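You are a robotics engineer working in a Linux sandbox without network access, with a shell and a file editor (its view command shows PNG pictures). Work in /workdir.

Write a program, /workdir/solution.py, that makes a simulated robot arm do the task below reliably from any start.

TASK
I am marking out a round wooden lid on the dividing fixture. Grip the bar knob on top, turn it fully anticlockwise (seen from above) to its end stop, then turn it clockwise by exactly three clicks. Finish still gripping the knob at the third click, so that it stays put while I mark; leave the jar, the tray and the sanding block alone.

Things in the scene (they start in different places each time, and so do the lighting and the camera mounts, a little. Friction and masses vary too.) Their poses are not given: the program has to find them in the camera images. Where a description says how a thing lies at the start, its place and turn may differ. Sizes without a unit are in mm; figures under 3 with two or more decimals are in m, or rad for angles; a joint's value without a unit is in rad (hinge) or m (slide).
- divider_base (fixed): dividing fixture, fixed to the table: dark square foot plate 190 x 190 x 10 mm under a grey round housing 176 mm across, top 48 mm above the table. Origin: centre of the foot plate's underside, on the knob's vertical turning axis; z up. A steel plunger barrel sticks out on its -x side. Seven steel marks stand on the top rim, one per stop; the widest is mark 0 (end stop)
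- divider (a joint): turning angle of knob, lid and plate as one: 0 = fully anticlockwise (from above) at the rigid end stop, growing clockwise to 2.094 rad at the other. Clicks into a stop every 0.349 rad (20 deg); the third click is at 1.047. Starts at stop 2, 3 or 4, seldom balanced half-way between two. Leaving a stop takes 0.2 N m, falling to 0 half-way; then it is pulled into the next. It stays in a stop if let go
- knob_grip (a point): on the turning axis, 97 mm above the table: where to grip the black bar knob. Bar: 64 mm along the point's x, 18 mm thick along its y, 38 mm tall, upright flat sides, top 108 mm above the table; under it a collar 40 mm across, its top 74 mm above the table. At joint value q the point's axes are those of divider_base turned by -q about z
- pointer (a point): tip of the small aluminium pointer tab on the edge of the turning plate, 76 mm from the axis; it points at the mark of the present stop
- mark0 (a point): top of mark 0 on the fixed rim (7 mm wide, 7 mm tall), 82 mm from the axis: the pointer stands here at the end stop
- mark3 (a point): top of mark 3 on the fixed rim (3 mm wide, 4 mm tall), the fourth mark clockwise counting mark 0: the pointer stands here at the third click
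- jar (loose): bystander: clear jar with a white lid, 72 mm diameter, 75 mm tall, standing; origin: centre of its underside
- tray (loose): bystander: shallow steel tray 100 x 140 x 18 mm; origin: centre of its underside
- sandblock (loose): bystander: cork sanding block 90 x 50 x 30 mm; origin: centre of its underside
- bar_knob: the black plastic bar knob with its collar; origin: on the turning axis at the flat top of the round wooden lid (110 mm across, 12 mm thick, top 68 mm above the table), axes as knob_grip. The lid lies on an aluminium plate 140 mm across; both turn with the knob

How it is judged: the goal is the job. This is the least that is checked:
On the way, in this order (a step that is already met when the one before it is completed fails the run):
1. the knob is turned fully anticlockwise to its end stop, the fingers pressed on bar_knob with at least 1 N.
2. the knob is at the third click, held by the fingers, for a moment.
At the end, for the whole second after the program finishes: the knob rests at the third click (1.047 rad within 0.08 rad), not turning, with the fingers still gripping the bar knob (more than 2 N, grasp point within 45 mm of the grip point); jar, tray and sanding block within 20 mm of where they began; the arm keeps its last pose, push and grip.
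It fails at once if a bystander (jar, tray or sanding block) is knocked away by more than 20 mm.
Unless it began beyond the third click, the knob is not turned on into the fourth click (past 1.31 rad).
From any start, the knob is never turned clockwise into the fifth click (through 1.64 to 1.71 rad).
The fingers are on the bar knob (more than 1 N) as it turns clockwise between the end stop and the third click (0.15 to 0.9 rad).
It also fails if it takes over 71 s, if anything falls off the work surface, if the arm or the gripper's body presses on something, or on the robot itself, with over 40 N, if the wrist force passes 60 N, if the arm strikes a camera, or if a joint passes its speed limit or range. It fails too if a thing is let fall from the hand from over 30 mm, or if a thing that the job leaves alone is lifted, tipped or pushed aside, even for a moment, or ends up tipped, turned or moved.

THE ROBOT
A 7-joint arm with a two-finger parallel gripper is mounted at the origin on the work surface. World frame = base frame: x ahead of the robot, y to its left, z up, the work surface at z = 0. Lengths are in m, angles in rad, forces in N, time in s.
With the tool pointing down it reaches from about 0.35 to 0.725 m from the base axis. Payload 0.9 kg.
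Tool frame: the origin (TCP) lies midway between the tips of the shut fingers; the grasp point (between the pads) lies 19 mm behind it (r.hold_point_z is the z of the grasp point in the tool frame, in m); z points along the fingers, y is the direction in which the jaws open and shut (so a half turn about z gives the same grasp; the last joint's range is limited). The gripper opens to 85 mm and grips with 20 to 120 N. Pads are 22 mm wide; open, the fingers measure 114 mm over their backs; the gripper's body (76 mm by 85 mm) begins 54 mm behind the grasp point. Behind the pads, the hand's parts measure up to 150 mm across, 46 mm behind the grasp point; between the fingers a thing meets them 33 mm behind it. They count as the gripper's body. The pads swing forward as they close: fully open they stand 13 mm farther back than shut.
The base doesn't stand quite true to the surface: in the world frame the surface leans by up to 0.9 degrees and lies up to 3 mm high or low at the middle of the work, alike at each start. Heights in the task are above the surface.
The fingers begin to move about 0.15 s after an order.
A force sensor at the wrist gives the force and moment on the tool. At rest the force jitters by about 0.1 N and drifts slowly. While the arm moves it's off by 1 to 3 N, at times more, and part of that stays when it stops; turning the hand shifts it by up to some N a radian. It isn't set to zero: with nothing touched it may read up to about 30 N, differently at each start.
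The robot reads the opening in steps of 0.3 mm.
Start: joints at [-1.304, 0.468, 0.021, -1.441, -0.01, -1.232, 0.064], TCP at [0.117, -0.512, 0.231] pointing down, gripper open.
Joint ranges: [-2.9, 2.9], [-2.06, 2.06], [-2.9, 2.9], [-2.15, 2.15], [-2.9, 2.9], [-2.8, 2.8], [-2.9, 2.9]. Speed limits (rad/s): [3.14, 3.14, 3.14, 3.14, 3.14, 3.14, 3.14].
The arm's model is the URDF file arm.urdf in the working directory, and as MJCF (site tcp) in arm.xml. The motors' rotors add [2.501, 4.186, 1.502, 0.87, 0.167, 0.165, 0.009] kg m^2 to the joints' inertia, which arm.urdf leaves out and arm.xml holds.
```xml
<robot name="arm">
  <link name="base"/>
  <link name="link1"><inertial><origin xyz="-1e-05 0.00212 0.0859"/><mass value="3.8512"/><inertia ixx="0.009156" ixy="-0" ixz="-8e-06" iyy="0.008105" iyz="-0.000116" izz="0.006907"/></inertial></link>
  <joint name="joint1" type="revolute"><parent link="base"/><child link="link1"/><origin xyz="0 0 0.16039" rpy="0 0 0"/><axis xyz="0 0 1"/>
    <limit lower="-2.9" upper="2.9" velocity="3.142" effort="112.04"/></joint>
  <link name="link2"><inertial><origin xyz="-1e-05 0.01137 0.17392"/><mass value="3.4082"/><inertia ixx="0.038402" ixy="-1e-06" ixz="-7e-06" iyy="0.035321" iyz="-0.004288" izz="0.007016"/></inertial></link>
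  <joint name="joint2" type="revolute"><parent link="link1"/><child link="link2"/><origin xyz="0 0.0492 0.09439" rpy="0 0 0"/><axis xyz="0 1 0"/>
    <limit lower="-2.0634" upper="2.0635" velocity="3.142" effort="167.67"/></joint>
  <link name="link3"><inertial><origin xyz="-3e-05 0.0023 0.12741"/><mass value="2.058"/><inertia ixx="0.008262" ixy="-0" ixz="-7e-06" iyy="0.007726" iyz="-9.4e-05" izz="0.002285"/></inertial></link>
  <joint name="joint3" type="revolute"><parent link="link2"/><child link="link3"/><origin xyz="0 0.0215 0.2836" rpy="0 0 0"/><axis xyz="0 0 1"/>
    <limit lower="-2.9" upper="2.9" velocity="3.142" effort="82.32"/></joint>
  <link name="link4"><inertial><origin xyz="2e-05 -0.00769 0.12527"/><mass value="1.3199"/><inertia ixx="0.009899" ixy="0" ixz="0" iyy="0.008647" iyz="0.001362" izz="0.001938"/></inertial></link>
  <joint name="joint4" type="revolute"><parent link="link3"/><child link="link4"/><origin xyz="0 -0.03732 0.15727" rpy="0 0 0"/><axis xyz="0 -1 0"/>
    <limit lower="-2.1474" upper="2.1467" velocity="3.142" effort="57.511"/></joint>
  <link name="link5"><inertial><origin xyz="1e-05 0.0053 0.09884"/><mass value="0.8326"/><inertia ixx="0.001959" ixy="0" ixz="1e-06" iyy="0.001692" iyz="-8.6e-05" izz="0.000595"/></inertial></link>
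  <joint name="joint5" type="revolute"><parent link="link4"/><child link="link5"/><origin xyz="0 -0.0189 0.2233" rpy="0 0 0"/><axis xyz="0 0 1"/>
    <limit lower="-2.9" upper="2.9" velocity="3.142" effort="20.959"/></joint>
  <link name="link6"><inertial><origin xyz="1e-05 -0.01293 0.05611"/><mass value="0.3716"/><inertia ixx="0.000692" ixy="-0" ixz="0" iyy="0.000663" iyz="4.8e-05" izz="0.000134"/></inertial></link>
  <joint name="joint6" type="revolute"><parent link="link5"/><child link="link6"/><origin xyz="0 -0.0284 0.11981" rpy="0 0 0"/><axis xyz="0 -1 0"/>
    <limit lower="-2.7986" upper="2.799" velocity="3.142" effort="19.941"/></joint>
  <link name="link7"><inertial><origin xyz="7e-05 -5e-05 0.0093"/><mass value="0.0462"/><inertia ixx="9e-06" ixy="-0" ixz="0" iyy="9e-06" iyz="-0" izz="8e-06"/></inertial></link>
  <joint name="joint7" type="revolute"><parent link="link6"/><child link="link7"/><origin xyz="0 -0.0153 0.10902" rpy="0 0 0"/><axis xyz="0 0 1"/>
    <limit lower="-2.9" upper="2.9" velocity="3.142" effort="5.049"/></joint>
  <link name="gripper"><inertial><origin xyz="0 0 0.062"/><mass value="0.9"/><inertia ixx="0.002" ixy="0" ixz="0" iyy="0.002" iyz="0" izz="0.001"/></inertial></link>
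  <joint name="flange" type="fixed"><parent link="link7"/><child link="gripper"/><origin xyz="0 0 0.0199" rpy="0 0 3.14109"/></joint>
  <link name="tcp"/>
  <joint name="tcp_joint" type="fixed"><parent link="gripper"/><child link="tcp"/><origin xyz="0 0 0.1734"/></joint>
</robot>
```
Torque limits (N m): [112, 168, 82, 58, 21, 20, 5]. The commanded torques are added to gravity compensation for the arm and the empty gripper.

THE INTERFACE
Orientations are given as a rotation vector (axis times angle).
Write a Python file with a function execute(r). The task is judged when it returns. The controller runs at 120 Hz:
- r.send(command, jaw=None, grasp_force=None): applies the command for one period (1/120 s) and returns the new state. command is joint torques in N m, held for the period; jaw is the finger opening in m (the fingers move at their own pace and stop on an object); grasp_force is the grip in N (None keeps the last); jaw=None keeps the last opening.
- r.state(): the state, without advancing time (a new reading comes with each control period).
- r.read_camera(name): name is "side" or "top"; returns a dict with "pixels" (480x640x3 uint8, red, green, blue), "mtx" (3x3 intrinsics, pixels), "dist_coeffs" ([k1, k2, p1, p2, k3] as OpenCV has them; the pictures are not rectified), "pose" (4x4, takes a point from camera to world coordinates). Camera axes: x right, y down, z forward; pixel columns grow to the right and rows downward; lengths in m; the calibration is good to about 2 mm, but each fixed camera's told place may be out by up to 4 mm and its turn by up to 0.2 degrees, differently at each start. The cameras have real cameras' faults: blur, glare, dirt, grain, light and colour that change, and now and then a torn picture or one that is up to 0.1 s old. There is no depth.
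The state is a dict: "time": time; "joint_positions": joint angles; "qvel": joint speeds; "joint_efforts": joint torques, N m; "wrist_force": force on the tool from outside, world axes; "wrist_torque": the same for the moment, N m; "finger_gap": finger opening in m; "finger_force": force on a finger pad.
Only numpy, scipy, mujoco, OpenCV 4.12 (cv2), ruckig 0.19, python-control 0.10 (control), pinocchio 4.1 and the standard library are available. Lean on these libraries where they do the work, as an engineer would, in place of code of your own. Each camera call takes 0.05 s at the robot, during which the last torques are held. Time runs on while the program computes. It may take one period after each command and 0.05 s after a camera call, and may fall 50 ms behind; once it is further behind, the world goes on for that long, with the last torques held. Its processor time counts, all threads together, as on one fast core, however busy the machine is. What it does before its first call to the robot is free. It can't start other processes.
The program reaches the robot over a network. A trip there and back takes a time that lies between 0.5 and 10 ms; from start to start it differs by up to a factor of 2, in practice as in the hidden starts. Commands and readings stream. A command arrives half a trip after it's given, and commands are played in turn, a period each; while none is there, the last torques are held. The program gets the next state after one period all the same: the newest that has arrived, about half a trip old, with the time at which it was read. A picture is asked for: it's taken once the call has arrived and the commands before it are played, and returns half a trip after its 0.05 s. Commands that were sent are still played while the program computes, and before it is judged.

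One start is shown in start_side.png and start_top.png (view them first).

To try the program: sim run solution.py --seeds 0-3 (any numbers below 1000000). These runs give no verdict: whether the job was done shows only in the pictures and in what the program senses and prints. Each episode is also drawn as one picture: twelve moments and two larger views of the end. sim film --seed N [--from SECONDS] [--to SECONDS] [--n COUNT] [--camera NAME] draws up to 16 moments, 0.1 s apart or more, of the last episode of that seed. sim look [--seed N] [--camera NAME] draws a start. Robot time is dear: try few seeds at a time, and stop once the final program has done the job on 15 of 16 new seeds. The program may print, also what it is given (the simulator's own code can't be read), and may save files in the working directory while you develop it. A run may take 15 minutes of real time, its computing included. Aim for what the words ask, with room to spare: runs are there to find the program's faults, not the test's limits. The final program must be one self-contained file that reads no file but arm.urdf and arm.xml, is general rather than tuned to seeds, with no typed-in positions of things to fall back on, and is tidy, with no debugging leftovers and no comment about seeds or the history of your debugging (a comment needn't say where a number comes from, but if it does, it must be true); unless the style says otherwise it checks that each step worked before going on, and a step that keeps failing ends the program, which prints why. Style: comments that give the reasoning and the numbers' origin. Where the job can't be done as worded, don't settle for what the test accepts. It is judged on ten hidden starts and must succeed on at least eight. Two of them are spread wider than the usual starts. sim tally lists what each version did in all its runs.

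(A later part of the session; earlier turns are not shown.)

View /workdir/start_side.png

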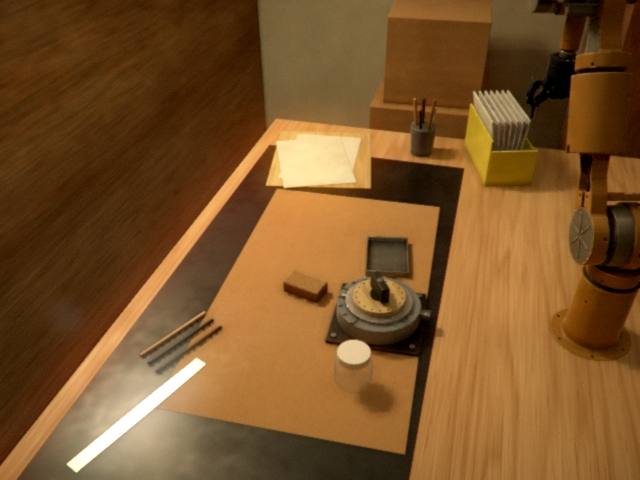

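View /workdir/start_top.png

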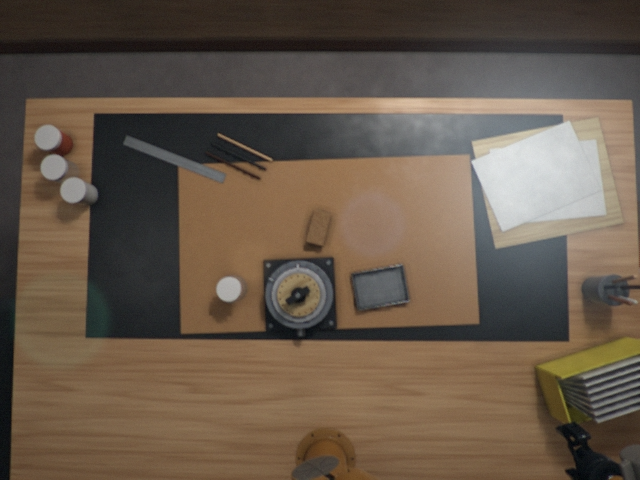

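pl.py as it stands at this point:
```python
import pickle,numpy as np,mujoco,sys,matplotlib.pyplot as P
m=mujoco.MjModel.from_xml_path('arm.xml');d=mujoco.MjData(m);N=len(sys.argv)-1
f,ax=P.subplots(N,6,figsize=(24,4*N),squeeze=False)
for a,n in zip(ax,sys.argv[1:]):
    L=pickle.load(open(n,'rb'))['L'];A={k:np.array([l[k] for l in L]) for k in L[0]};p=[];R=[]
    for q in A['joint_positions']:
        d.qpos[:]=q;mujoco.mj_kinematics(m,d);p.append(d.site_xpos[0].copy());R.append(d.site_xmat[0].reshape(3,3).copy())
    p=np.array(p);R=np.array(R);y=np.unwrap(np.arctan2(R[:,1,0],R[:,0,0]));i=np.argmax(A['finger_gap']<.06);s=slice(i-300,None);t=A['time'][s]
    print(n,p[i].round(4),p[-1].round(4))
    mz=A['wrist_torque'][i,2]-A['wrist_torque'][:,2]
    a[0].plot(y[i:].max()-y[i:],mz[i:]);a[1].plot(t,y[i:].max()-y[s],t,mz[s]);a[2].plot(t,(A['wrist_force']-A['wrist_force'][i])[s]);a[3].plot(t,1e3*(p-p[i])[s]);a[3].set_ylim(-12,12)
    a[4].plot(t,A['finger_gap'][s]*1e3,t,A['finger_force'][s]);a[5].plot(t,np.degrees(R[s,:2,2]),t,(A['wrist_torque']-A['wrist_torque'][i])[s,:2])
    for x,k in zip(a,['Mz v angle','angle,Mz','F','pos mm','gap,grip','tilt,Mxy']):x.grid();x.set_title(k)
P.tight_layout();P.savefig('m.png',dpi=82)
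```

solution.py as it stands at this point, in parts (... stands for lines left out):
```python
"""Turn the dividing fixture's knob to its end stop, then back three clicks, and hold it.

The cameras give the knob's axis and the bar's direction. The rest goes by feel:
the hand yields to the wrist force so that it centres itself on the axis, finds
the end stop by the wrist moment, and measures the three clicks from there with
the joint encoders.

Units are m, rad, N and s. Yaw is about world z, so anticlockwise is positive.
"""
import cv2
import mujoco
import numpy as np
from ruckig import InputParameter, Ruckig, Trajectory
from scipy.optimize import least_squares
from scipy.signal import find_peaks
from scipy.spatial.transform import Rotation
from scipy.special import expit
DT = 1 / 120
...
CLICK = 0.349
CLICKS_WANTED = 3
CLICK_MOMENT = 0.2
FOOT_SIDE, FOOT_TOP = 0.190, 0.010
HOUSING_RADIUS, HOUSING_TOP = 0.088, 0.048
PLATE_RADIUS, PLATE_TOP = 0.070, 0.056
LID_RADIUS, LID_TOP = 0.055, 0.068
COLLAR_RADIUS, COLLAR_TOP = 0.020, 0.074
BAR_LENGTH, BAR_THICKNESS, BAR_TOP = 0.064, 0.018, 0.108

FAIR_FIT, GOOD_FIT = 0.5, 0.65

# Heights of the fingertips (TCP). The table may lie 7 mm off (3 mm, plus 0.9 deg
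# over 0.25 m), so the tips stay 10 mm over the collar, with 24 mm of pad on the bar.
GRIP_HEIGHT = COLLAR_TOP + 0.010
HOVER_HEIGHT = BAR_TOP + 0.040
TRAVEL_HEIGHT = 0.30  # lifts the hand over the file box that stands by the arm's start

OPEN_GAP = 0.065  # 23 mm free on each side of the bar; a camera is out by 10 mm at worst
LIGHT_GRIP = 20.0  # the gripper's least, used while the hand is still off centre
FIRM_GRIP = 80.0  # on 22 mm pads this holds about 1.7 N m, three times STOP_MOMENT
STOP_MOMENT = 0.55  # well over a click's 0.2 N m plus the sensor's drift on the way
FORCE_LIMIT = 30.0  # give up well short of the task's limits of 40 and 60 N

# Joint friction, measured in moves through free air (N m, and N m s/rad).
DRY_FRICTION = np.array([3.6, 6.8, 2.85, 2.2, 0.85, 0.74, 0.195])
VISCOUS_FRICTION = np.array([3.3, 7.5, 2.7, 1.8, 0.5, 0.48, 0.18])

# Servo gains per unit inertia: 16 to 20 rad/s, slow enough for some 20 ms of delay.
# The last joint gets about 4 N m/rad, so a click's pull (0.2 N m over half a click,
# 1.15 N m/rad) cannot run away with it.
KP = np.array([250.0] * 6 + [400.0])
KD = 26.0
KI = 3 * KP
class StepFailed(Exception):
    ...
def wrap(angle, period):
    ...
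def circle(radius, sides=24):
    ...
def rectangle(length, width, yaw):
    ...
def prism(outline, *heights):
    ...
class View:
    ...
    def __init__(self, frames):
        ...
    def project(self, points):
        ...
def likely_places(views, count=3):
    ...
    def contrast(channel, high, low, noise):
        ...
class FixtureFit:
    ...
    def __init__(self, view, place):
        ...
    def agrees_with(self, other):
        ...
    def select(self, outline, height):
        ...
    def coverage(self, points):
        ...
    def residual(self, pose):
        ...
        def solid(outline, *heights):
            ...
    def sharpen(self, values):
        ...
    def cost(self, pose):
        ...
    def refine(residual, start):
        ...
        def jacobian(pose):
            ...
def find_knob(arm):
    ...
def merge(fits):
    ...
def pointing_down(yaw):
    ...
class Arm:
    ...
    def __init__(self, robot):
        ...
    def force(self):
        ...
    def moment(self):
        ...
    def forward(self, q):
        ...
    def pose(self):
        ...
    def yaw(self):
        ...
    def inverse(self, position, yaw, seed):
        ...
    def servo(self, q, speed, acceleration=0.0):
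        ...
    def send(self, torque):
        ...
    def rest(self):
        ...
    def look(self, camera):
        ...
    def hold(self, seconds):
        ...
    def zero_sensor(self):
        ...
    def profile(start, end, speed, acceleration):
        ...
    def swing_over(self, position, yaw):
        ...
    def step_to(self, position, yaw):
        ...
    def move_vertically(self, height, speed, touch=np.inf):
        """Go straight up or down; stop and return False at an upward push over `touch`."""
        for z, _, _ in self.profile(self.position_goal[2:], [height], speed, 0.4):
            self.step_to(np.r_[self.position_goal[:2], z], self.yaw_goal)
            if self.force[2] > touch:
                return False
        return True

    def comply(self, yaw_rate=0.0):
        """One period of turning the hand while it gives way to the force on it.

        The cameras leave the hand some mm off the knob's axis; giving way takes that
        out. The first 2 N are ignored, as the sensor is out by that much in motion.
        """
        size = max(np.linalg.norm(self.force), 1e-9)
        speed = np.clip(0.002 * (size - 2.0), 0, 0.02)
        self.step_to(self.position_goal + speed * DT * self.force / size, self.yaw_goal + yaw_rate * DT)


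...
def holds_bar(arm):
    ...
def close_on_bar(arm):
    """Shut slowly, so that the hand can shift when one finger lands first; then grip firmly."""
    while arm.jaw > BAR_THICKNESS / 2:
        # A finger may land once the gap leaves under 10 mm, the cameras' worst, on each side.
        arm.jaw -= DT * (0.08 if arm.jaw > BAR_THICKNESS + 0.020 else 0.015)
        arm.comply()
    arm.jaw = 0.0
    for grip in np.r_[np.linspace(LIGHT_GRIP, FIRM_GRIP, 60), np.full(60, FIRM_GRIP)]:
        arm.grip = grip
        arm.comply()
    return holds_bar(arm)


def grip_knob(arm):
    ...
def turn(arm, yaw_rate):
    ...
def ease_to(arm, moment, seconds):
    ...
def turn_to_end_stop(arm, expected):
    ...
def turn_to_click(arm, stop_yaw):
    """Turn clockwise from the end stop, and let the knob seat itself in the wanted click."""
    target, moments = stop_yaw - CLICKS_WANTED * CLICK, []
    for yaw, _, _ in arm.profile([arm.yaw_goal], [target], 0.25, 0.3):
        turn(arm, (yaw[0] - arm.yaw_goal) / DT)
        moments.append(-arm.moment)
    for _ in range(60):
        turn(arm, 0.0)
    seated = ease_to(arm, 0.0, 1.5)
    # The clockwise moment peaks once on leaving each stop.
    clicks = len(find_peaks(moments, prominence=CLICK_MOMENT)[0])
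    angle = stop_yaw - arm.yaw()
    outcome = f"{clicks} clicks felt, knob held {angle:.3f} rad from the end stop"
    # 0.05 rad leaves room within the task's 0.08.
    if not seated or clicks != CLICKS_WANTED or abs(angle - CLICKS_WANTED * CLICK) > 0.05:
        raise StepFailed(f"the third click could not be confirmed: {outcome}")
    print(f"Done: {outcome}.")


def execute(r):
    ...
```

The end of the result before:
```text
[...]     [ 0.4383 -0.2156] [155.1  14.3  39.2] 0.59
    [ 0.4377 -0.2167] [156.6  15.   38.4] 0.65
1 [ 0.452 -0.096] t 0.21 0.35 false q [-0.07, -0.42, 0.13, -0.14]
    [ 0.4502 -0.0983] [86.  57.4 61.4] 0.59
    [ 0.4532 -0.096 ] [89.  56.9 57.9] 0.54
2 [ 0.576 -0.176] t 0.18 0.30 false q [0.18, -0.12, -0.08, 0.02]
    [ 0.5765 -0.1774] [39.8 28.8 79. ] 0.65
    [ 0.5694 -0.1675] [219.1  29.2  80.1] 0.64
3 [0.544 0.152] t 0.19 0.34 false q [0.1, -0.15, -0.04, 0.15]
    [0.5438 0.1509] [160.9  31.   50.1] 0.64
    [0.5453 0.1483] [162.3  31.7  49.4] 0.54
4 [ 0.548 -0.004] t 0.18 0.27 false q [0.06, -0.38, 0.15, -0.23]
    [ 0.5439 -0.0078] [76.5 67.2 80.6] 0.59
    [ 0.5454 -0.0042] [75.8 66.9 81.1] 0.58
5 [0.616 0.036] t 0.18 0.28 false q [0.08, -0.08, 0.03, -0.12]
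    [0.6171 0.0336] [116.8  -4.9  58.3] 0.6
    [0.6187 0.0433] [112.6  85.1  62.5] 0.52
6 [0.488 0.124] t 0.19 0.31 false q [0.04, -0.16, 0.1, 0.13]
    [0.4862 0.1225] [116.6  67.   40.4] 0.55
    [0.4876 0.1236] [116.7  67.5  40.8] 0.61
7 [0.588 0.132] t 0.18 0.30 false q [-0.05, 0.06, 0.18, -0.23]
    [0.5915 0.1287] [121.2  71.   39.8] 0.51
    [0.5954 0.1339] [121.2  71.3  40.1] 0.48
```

```bash
cd /workdir; python - <<'E'
s=open('solution.py').read()
s=s.replace("FAIR_FIT, GOOD_FIT = 0.5, 0.65","""# In recorded pictures the fixture's fit quality was about 0.5 to 0.65, and that of
# other things under 0.2. Two views that agree need less than one view on its own.
FAIR_FIT, GOOD_FIT = 0.25, 0.4""")
open('solution.py','w').write(s)
E
cat solution.py logwrap.txt > dev.py; sim run dev.py --seeds 0-1 | tee run.log; python pl.py $(grep -o 'data/r_.*pkl' run.log)
```

View /workdir/m.png

```text
seed 0: ran (27.98 s, 0.54 s of it while the program computed)
  peaks (forces smoothed over 0.04 s; joint_speed as a share of its limit): {'wrist_N': 6.4, 'joint_speed': 0.31}
  printed:
    Knob seen at [ 0.574 -0.175], 4.0 clicks from its end stop.
    End stop felt after 3.98 clicks.
    Done: 3 clicks felt, knob held 1.047 rad from the end stop.
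    data/r_488973.pkl
seed 1: ran (25.74 s, 0.6 s of it while the program computed)
  peaks (forces smoothed over 0.04 s; joint_speed as a share of its limit): {'wrist_N': 5.97, 'joint_speed': 0.32}
  printed:
    Knob seen at [0.544 0.15 ], 2.5 clicks from its end stop.
    End stop felt after 2.51 clicks.
    Stopped: the third click could not be confirmed: 2 clicks felt, knob held 1.046 rad from the end stop.
    data/r_474272.pkl
seed 0 drawn, picture: /workdir/pics/film_11_0.png
seed 1 drawn, picture: /workdir/pics/film_11_1.png
2 run
data/r_488973.pkl [ 0.5737 -0.1753  0.0839] [ 0.5752 -0.1774  0.0844]
data/r_474272.pkl [0.5445 0.1501 0.0838] [0.5434 0.1465 0.0843]
```

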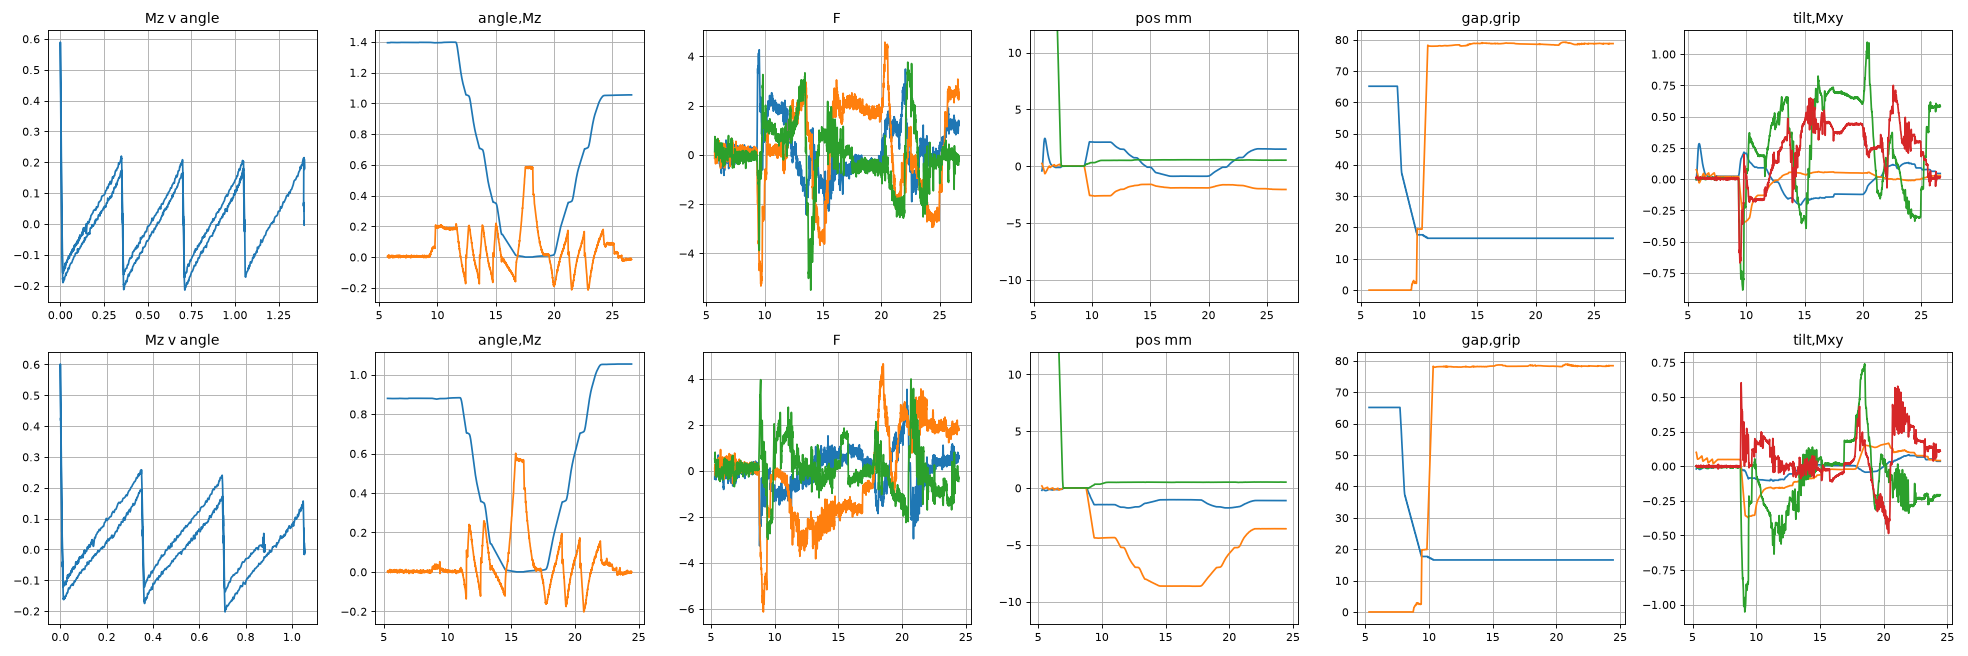

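```bash
cd /workdir; python - <<'E'
s=open('solution.py').read()
def rep(a,b):
    global s
    assert s.count(a)==1,a
    s=s.replace(a,b)
rep("""    # The clockwise moment peaks once on leaving each stop.
    clicks = len(find_peaks(moments, prominence=CLICK_MOMENT)[0])
""","""    # The clockwise moment peaks on leaving a stop and falls by twice CLICK_MOMENT into the
    # next. The lean on the end stop is put in front as the trough before the first peak.
    clicks = len(find_peaks([-STOP_MOMENT, *moments], prominence=CLICK_MOMENT)[0])
""")
rep("""then grip firmly.\"\"\"
""","""then grip firmly.\"\"\"

    def give_way():
        # A misjudged bar angle must not drive the knob on clockwise, so the hand
        # turns back at half the moment that would lift the knob out of its stop.
        arm.comply(0.2 if arm.moment < -CLICK_MOMENT / 2 else 0.0)

""")
rep("0.015)\n        arm.comply()","0.015)\n        give_way()")
rep("arm.grip = grip\n        arm.comply()","arm.grip = grip\n        give_way()")
rep("def comply(self, yaw_rate=0.0)","def comply(self, yaw_rate)")
rep("""        The cameras leave the hand some mm off the knob's axis; giving way takes that
        out. The first 2 N are ignored, as the sensor is out by that much in motion.
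""","""        The cameras leave the hand some mm off the knob's axis; by giving way it follows
        the small arc that results. The first 2 N are ignored as the sensor's error in motion.
""")
rep("so that it centres itself on the axis, finds","so that it follows the knob's true axis, finds")
rep("Friction, measured" if False else "# Joint friction, measured in moves","# Joint friction, measured in moves")
open('solution.py','w').write(s)
E
cat solution.py logwrap.txt > dev.py; (sim run dev.py --seeds 9; sim run dev.py --seeds 11;  sim run dev.py --seeds 3) | tee run.log; python pl.py $(grep -o 'data/r_.*pkl' run.log)
python - <<'E'
import re,pickle
from solution import *
for n in re.findall(r'data/r_\d+.pkl',open('run.log').read()):
    d=pickle.load(open(n,'rb'));V=[View(d['top'][:5]),View(d['side'][:5])]
    print([[round(float(FixtureFit(v,p).quality),2) for v in V] for p in likely_places(V)])
# reach check over the whole working area
class R:
    def state(s): return dict(joint_positions=np.array([-1.304,.468,.021,-1.441,-.01,-1.232,.064]),wrist_force=np.zeros(3),wrist_torque=np.zeros(3))
for rad in (.35,.37,.4,.5,.65,.7,.725):
  bad=0;zmin=9;mx=np.zeros(7)
  for az in (-.7,0,.7):
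    for yaw in np.arange(0,3.2,.5):
        a=Arm(R());P=[]
        def sv(q,*k): a.q_goal=q;P.append(a.forward(q)[0])
        a.servo=sv;c=rad*np.array([np.cos(az),np.sin(az)])
        try:
            a.move_vertically(TRAVEL_HEIGHT,.15);a.swing_over(np.r_[c,HOVER_HEIGHT],yaw);zmin=min(zmin,np.array(P)[:,2].min())
            for dy in(-.4,0,1.6): mx=np.maximum(mx,abs(a.inverse(np.r_[c,GRIP_HEIGHT],a.yaw_goal+dy,a.q_goal)))
        except StepFailed: bad+=1
  print(rad,bad,round(zmin,3),mx.round(2))
E
```

View /workdir/m.png

View /workdir/pics/film_11_0.png

```text
seed 9: ran (27.08 s, 0.59 s of it while the program computed)
  peaks (forces smoothed over 0.04 s; joint_speed as a share of its limit): {'wrist_N': 5.76, 'joint_speed': 0.32}
  printed:
    Knob seen at [ 0.621 -0.078], 3.9 clicks from its end stop.
    End stop felt after 3.98 clicks.
    Done: 3 clicks felt, knob held 1.047 rad from the end stop.
    data/r_482386.pkl
seed 9 drawn, picture: /workdir/pics/film_12_9.png
1 run
seed 11: ran (25.02 s, 0.53 s of it while the program computed)
  peaks (forces smoothed over 0.04 s; joint_speed as a share of its limit): {'wrist_N': 6.05, 'joint_speed': 0.32}
  printed:
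    Knob seen at [0.509 0.115], 2.1 clicks from its end stop.
    End stop felt after 2.00 clicks.
    Done: 3 clicks felt, knob held 1.048 rad from the end stop.
    data/r_481426.pkl
seed 11 drawn, picture: /workdir/pics/film_13_11.png
1 run
seed 3: ran (24.42 s, 0.56 s of it while the program computed)
  peaks (forces smoothed over 0.04 s; joint_speed as a share of its limit): {'wrist_N': 5.64, 'joint_speed': 0.32}
  printed:
    Knob seen at [ 0.438 -0.216], 2.0 clicks from its end stop.
    End stop felt after 1.98 clicks.
    Done: 3 clicks felt, knob held 1.047 rad from the end stop.
    data/r_497272.pkl
seed 3 drawn, picture: /workdir/pics/film_14_3.png
1 run
data/r_482386.pkl [ 0.6211 -0.0776  0.0838] [ 0.6158 -0.083   0.0846]
data/r_481426.pkl [0.5093 0.1147 0.0838] [0.5105 0.115  0.0842]
data/r_497272.pkl [ 0.4381 -0.216   0.0837] [ 0.4389 -0.2143  0.0842]
[[0.67, 0.62], [0.13, -0.1], [-0.05, -0.0]]
[[0.6, 0.56], [0.02, -0.43], [0.1, -0.05]]
[[0.59, 0.65], [0.18, -0.28], [-0.01, -0.09]]
0.35 21 0.147 [0. 0. 0. 0. 0. 0. 0.]
0.37 21 0.147 [0. 0. 0. 0. 0. 0. 0.]
0.4 0 0.147 [0.76 0.43 0.02 2.04 0.01 0.67 2.63]
0.5 0 0.148 [0.74 0.59 0.02 1.73 0.02 0.82 2.61]
0.65 0 0.148 [0.73 0.88 0.02 1.14 0.02 1.12 2.6 ]
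0.7 0 0.148 [0.73 1.   0.02 0.88 0.02 1.26 2.59]
0.725 0 0.148 [0.73 1.08 0.02 0.71 0.02 1.35 2.59]
```

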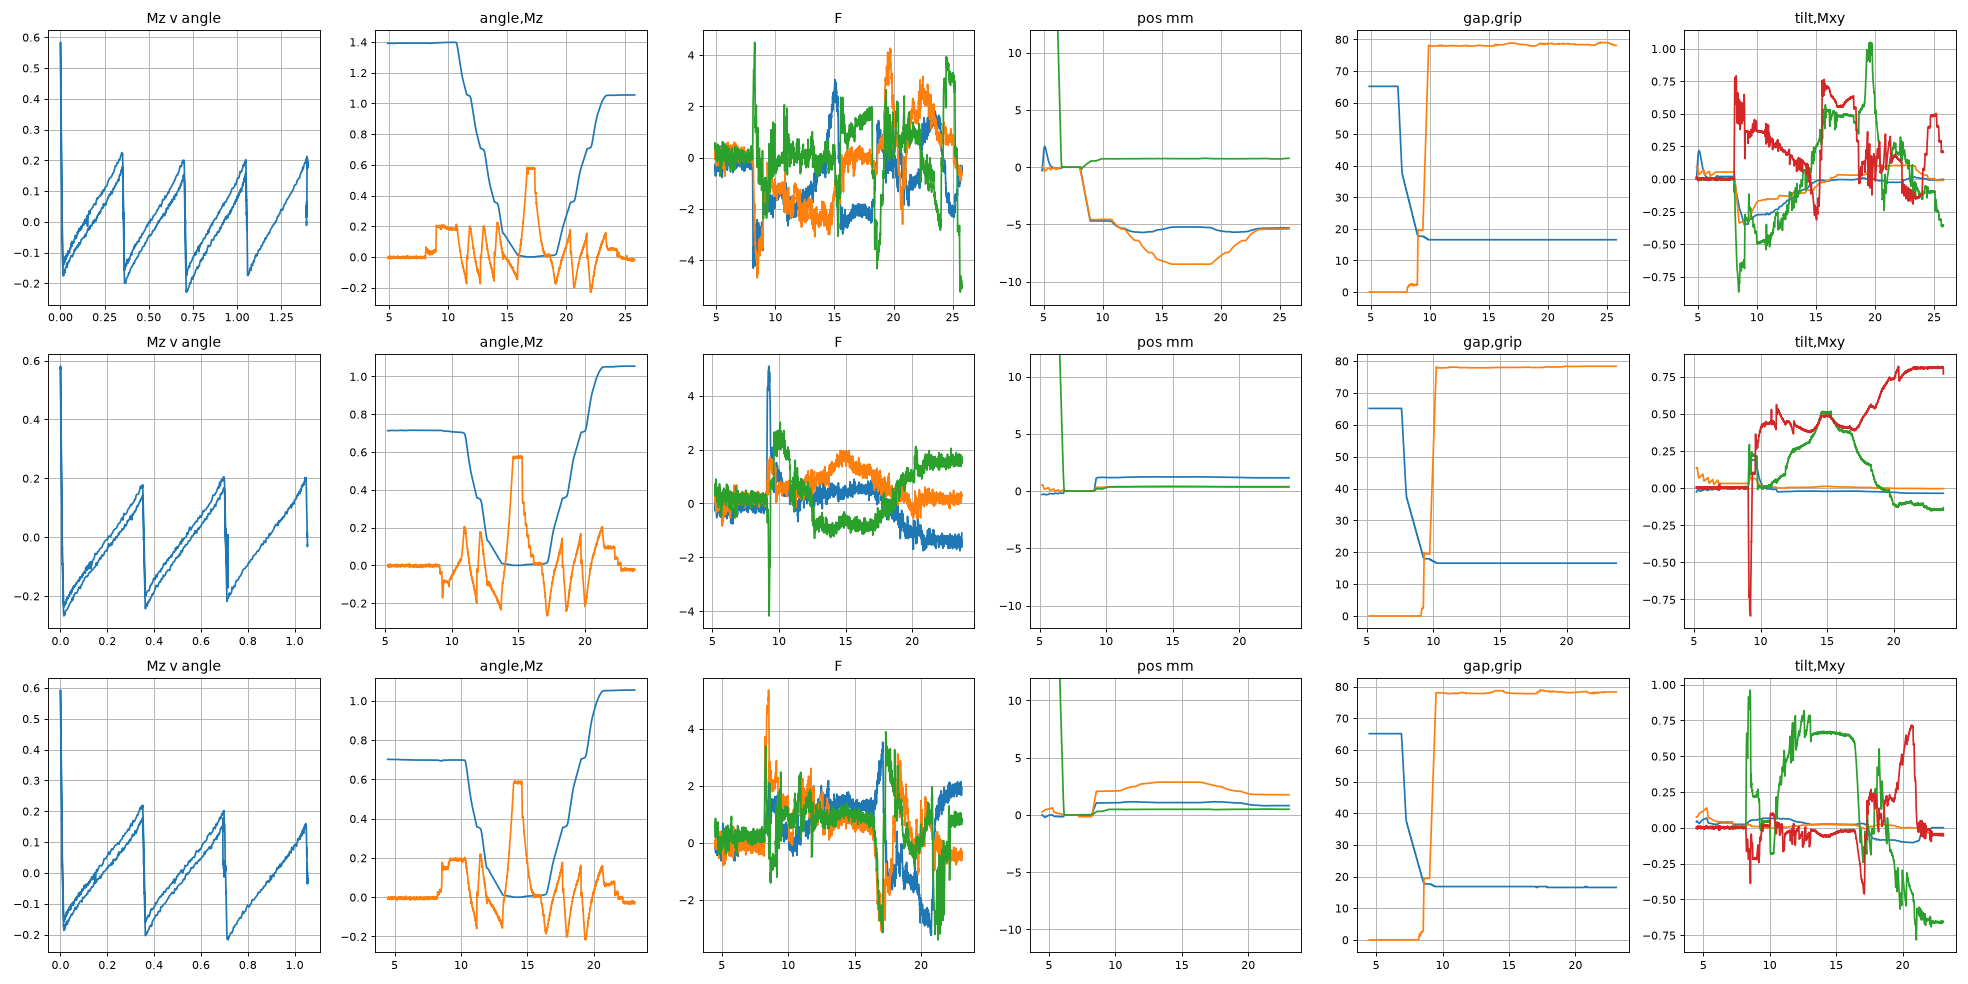

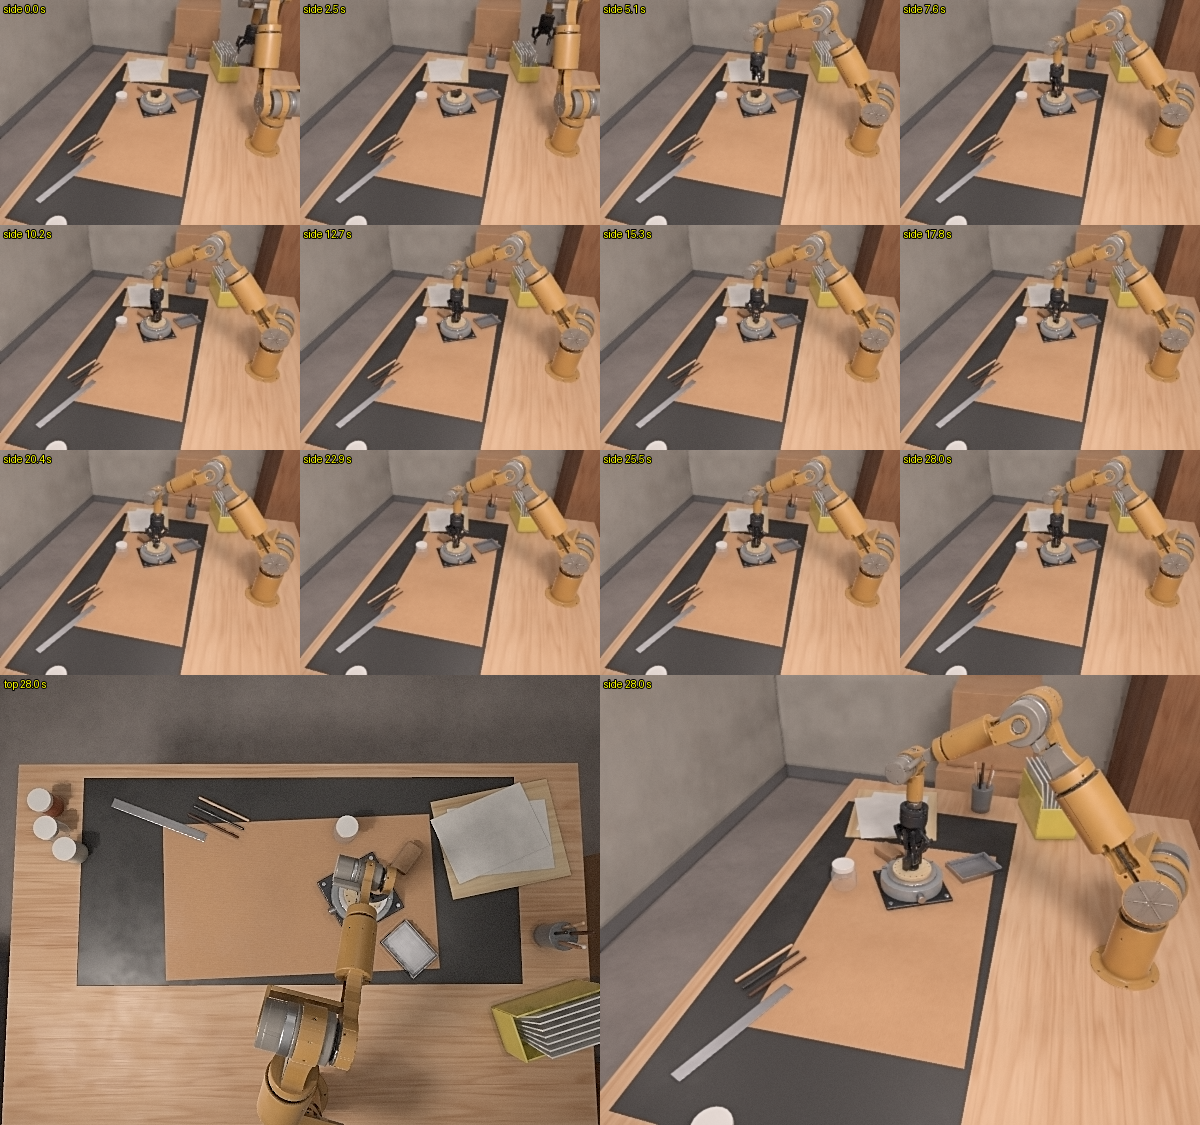

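```bash
cd /workdir; cat solution.py - > dev.py <<'E'

_find=find_knob;_n=[0]
def find_knob(arm):
    c,y,s=_find(arm);_n[0]+=1
    if _n[0]==1: return c+.036*np.array([-np.sin(y),np.cos(y)]),y,s
    return c+.006*np.array([np.cos(y),np.sin(y)]),y-.17,s+.17
E
sim run dev.py --seeds 0
python - <<'E'
from solution import *
class R:
    def state(s): return dict(joint_positions=np.array([0,.468,.021,-1.441,-.01,-1.232,.064]),wrist_force=np.zeros(3),wrist_torque=np.zeros(3))
a=Arm(R());ok=[]
for x in np.arange(.34,.8,.002):
    try:
        for z in (GRIP_HEIGHT,HOVER_HEIGHT): a.inverse(np.r_[x,0,z],a.yaw_goal,a.q_goal)
        ok.append(x)
    except StepFailed: pass
print(ok[0],ok[-1])
E
sed -n 1,260p solution.py
```

```text
seed 0: ran (37.39 s, 1.17 s of it while the program computed)
  peaks (forces smoothed over 0.04 s; joint_speed as a share of its limit): {'wrist_N': 18.34, 'joint_speed': 0.32}
  printed:
    Knob seen at [ 0.551 -0.148], 4.0 clicks from its end stop.
    The fingers met something on the way down.
    Knob seen at [ 0.578 -0.171], 4.4 clicks from its end stop.
    End stop felt after 4.17 clicks.
    Done: 3 clicks felt, knob held 1.049 rad from the end stop.
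seed 0 drawn, picture: /workdir/pics/film_15_0.png
1 run
0.37200000000000005 0.7580000000000005
"""Turn the dividing fixture's knob to its end stop, then back three clicks, and hold it.

The cameras give the knob's axis and the bar's direction. The rest goes by feel:
the hand yields to the wrist force so that it follows the knob's true axis, finds
the end stop by the wrist moment, and measures the three clicks from there with
the joint encoders.

Units are m, rad, N and s. Yaw is about world z, so anticlockwise is positive.
"""
import cv2
import mujoco
import numpy as np
from ruckig import InputParameter, Ruckig, Trajectory
from scipy.optimize import least_squares
from scipy.signal import find_peaks
from scipy.spatial.transform import Rotation
from scipy.special import expit

DT = 1 / 120

# The fixture, from the task's description. Heights are above the table.
CLICK = 0.349
CLICKS_WANTED = 3
CLICK_MOMENT = 0.2
FOOT_SIDE, FOOT_TOP = 0.190, 0.010
HOUSING_RADIUS, HOUSING_TOP = 0.088, 0.048
PLATE_RADIUS, PLATE_TOP = 0.070, 0.056
LID_RADIUS, LID_TOP = 0.055, 0.068
COLLAR_RADIUS, COLLAR_TOP = 0.020, 0.074
BAR_LENGTH, BAR_THICKNESS, BAR_TOP = 0.064, 0.018, 0.108

# In recorded pictures the fixture's fit quality was about 0.5 to 0.65, and that of
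# other things under 0.2. Two views that agree need less than one view on its own.
FAIR_FIT, GOOD_FIT = 0.25, 0.4

# Heights of the fingertips (TCP). The table may lie 7 mm off (3 mm, plus 0.9 deg
# over 0.25 m), so the tips stay 10 mm over the collar, with 24 mm of pad on the bar.
GRIP_HEIGHT = COLLAR_TOP + 0.010
HOVER_HEIGHT = BAR_TOP + 0.040
TRAVEL_HEIGHT = 0.30  # lifts the hand over the file box that stands by the arm's start

OPEN_GAP = 0.065  # 23 mm free on each side of the bar; a camera is out by 10 mm at worst
LIGHT_GRIP = 20.0  # the gripper's least, used while the hand is still off centre
FIRM_GRIP = 80.0  # on 22 mm pads this holds about 1.7 N m, three times STOP_MOMENT
STOP_MOMENT = 0.55  # well over a click's 0.2 N m plus the sensor's drift on the way
FORCE_LIMIT = 30.0  # give up well short of the task's limits of 40 and 60 N

# Joint friction, measured in moves through free air (N m, and N m s/rad).
DRY_FRICTION = np.array([3.6, 6.8, 2.85, 2.2, 0.85, 0.74, 0.195])
VISCOUS_FRICTION = np.array([3.3, 7.5, 2.7, 1.8, 0.5, 0.48, 0.18])

# Servo gains per unit inertia: 16 to 20 rad/s, slow enough for some 20 ms of delay.
# The last joint gets about 4 N m/rad, so a click's pull (0.2 N m over half a click,
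# 1.15 N m/rad) cannot run away with it.
KP = np.array([250.0] * 6 + [400.0])
KD = 26.0
KI = 3 * KP


class StepFailed(Exception):
    """A step did not work; the message says why."""


# ---------------------------------------------------------------- seeing

def wrap(angle, period):
    """The equivalent of an angle within half a period of zero."""
    return (angle + period / 2) % period - period / 2


def circle(radius, sides=24):
    turn = np.linspace(0, 2 * np.pi, sides, endpoint=False)
    return radius * np.c_[np.cos(turn), np.sin(turn)]


def rectangle(length, width, yaw):
    corners = np.array([[1, 1], [-1, 1], [-1, -1], [1, -1]]) * [length / 2, width / 2]
    return corners @ np.array([[np.cos(yaw), np.sin(yaw)], [-np.sin(yaw), np.cos(yaw)]])


def prism(outline, *heights):
    return np.vstack([np.c_[outline, np.full(len(outline), z)] for z in heights])


class View:
    """One camera's calibration and a clean picture made from several frames."""

    def __init__(self, frames):
        # Exposure changes from frame to frame, so level it first; the median
        # then removes torn frames and much of the grain.
        stack = np.array([f["pixels"] for f in frames], np.float32)
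        level = stack.mean(axis=(1, 2, 3), keepdims=True) + 1
        self.image = np.median(stack * (np.median(level) / level), axis=0)
        self.mtx = np.array(frames[0]["mtx"], float)
        self.dist = np.array(frames[0]["dist_coeffs"], float)
        pose = np.array(frames[0]["pose"], float)
        self.rotation, self.origin = pose[:3, :3], pose[:3, 3]

    def project(self, points):
        local = (points - self.origin) @ self.rotation
        return cv2.projectPoints(local, np.zeros(3), np.zeros(3), self.mtx, self.dist)[0][:, 0]


def likely_places(views, count=3):
    """Places that look like a dark hub on a wooden disc inside a grey ring, best first."""
    cell = 0.004  # about one and a half pixels
    x, y = np.meshgrid(np.arange(0, 0.85, cell), np.arange(-0.8, 0.8, cell), indexing="ij")
    plane = np.c_[x.ravel(), y.ravel(), np.full(x.size, LID_TOP)]
    half = int(HOUSING_RADIUS / cell)
    radius = np.hypot(*np.mgrid[-half:half + 1, -half:half + 1]) * cell
    hub = radius < COLLAR_RADIUS
    wood = (radius > BAR_LENGTH / 2) & (radius < LID_RADIUS)
    metal = (radius > LID_RADIUS) & (radius < HOUSING_RADIUS)

    def contrast(channel, high, low, noise):
        """Near 1 where both zones are even and `high` exceeds `low`, whatever the exposure."""
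        means, variance = [], noise ** 2
        for zone in (high, low):
            kernel = zone / zone.sum()
            means.append(cv2.filter2D(channel, -1, kernel))
            variance = variance + np.abs(cv2.filter2D(channel ** 2, -1, kernel) - means[-1] ** 2)
        step = np.maximum(means[0] - means[1], 0)
        return step / np.sqrt(step ** 2 + 2 * variance)

    score = np.zeros(x.shape)
    for view in views:
        pixels = view.project(plane).reshape(*x.shape, 2).astype(np.float32)
        flat = np.log(cv2.remap(view.image, pixels, None, cv2.INTER_LINEAR) + 10)
        brightness, warmth = flat.mean(axis=2), flat[..., 0] - flat[..., 2]
        score += contrast(brightness, wood, hub, 0.05) * contrast(warmth, wood, metal, 0.03)
    places = []
    for _ in range(count):
        best = np.unravel_index(score.argmax(), score.shape)
        places.append(np.array([x[best], y[best]]))
        score[np.hypot(x - x[best], y - y[best]) < LID_RADIUS] = -1
    return places


class FixtureFit:
    """The fixture's solid model, fitted to one view from a rough place.

    Each part is painted in one flat colour that is solved from the picture
    itself, so the fit rests on outlines and not on the light.
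    """

    def __init__(self, view, place):
        self.view = view
        self.centre, self.bar_yaw, self.foot_yaw = place, 0.0, 0.0

        # The bar repeats every half turn and the foot every quarter turn.
        self.select(circle(LID_RADIUS), LID_TOP)
        self.bar_yaw = min(np.radians(np.arange(0, 180, 10)),
                           key=lambda yaw: self.cost([*place, yaw, 0]))
        self.select(circle(FOOT_SIDE / np.sqrt(2)), FOOT_TOP)
        self.foot_yaw = min(np.radians(np.arange(0, 90, 10)),
                            key=lambda yaw: self.cost([*place, self.bar_yaw, yaw]))
        whole = self.refine(self.residual, [*place, self.bar_yaw, self.foot_yaw])
        self.centre, self.foot_yaw = whole[:2], whole[3]

        # Finish on the housing's top alone, away from the table's shadows and the bystanders.
        self.select(circle(HOUSING_RADIUS), HOUSING_TOP)
        top = self.refine(lambda p: self.sharpen(self.residual([*p, self.foot_yaw])), whole[:3])
        self.centre, self.bar_yaw = top[:2], top[2]

        # Quality: the share of the sharp detail on the turning plate that the model explains.
        self.select(circle(PLATE_RADIUS), PLATE_TOP)
        unexplained = self.sharpen(self.residual([*top, self.foot_yaw]))
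        detail = self.sharpen(self.colours - self.colours.mean(axis=0))
        self.quality = 1 - (unexplained @ unexplained + 1e-3) / (detail @ detail + 1e-3)

    def agrees_with(self, other):
        """Within what two cameras' calibration errors and the bar's few pixels allow."""
        return (np.linalg.norm(self.centre - other.centre) < 0.025
                and abs(wrap(self.bar_yaw - other.bar_yaw, np.pi)) < 0.25)

    def select(self, outline, height):
        """Compare only the pixels within a level outline round the present centre."""
        mask = np.zeros(self.view.image.shape[:2], np.uint8)
        corners = self.view.project(prism(outline + self.centre, height))
        corners = np.clip(corners, 0, np.array(mask.shape[::-1]) - 1)
        cv2.fillConvexPoly(mask, np.round(corners).astype(np.int32), 1)
        rows, columns = np.nonzero(mask)
        self.pixels = np.array([columns, rows, np.ones(len(rows))], np.float32)
        colours = self.view.image[rows, columns].astype(float)
        self.colours = colours / (colours.mean() + 1)
        self.patch_index = rows - rows.min(), columns - columns.min()
        self.patch_shape = np.ptp(rows) + 1, np.ptp(columns) + 1, 3

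    def coverage(self, points):
        """How much of each selected pixel a convex solid covers, blurred over about a pixel."""
        hull = cv2.convexHull(self.view.project(points).astype(np.float32))[:, 0]
        edges = np.roll(hull, -1, axis=0) - hull
        inward = np.c_[-edges[:, 1], edges[:, 0]] / np.linalg.norm(edges, axis=1, keepdims=True)
        lines = np.c_[inward, -np.sum(inward * hull, axis=1)]
        return expit(np.clip(2 * (lines @ self.pixels).min(axis=0), -12, 12))

    def residual(self, pose):
        x, y, bar_yaw, foot_yaw = pose

        def solid(outline, *heights):
            return self.coverage(prism(outline + [x, y], *heights))

        # The bar looks 3 mm smaller than it is: with that, the two cameras' angles agree best.
        bar = rectangle(BAR_LENGTH - 0.003, BAR_THICKNESS - 0.003, bar_yaw)
        front_to_back = [
            solid(circle(0.005, 8), BAR_TOP),  # the bright screw head seen in the pictures
            solid(bar, BAR_TOP),
            solid(bar, COLLAR_TOP, BAR_TOP),
            solid(circle(COLLAR_RADIUS, 12), LID_TOP, COLLAR_TOP),
            solid(circle(LID_RADIUS), LID_TOP),
            solid(circle(LID_RADIUS), PLATE_TOP, LID_TOP),
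            solid(circle(PLATE_RADIUS), PLATE_TOP),
            solid(circle(HOUSING_RADIUS), HOUSING_TOP),
            solid(circle(HOUSING_RADIUS), FOOT_TOP, HOUSING_TOP),
            solid(rectangle(FOOT_SIDE, FOOT_SIDE, foot_yaw), 0, FOOT_TOP),
        ]
        shares, uncovered = [], np.ones(len(self.colours))
        for cover in front_to_back:
            shares.append(cover * uncovered)
            uncovered = uncovered * (1 - cover)
        shares = np.array(shares + [uncovered])
        paint = np.linalg.solve(shares @ shares.T + 1e-3 * np.eye(len(shares)), shares @ self.colours)
        return (shares.T @ paint - self.colours).ravel()

    def sharpen(self, values):
        """Pixel values less their local mean: soft shadows and glare drop out, outlines stay."""
        patch = np.zeros(self.patch_shape)
        patch[self.patch_index] = values.reshape(-1, 3)
        return (patch - cv2.GaussianBlur(patch, None, 3))[self.patch_index].ravel()

    def cost(self, pose):
        return np.sum(self.residual(pose) ** 2)

    @staticmethod
    def refine(residual, start):
        # Steps of 0.3 mm and 0.01 rad move the outlines by a tenth of a pixel or so.
        steps = np.array([3e-4, 3e-4, 0.01, 0.01])[:len(start)]

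        def jacobian(pose):
            here = residual(pose)
            return np.array([residual(pose + step) - here for step in np.diag(steps)]).T / steps

        return least_squares(residual, start, jacobian, x_scale=steps, loss="soft_l1",
                             f_scale=0.05, ftol=1e-4, max_nfev=12).x


def find_knob(arm):
    """The axis (x, y), the bar's yaw, and how far the knob seems to be from its end stop."""
    for _ in range(3):
        views = [arm.look("top"), arm.look("side")]
        for place in likely_places(views):
            fits = [FixtureFit(view, place) for view in views]
            best = max(fits, key=lambda fit: fit.quality)
            if all(best.agrees_with(fit) for fit in fits) and best.quality > FAIR_FIT:
                return merge(fits)
            if best.quality > GOOD_FIT:  # glare or dirt may have spoilt the other view
                return merge([best])
    raise StepFailed("the fixture was not found in the pictures")
```

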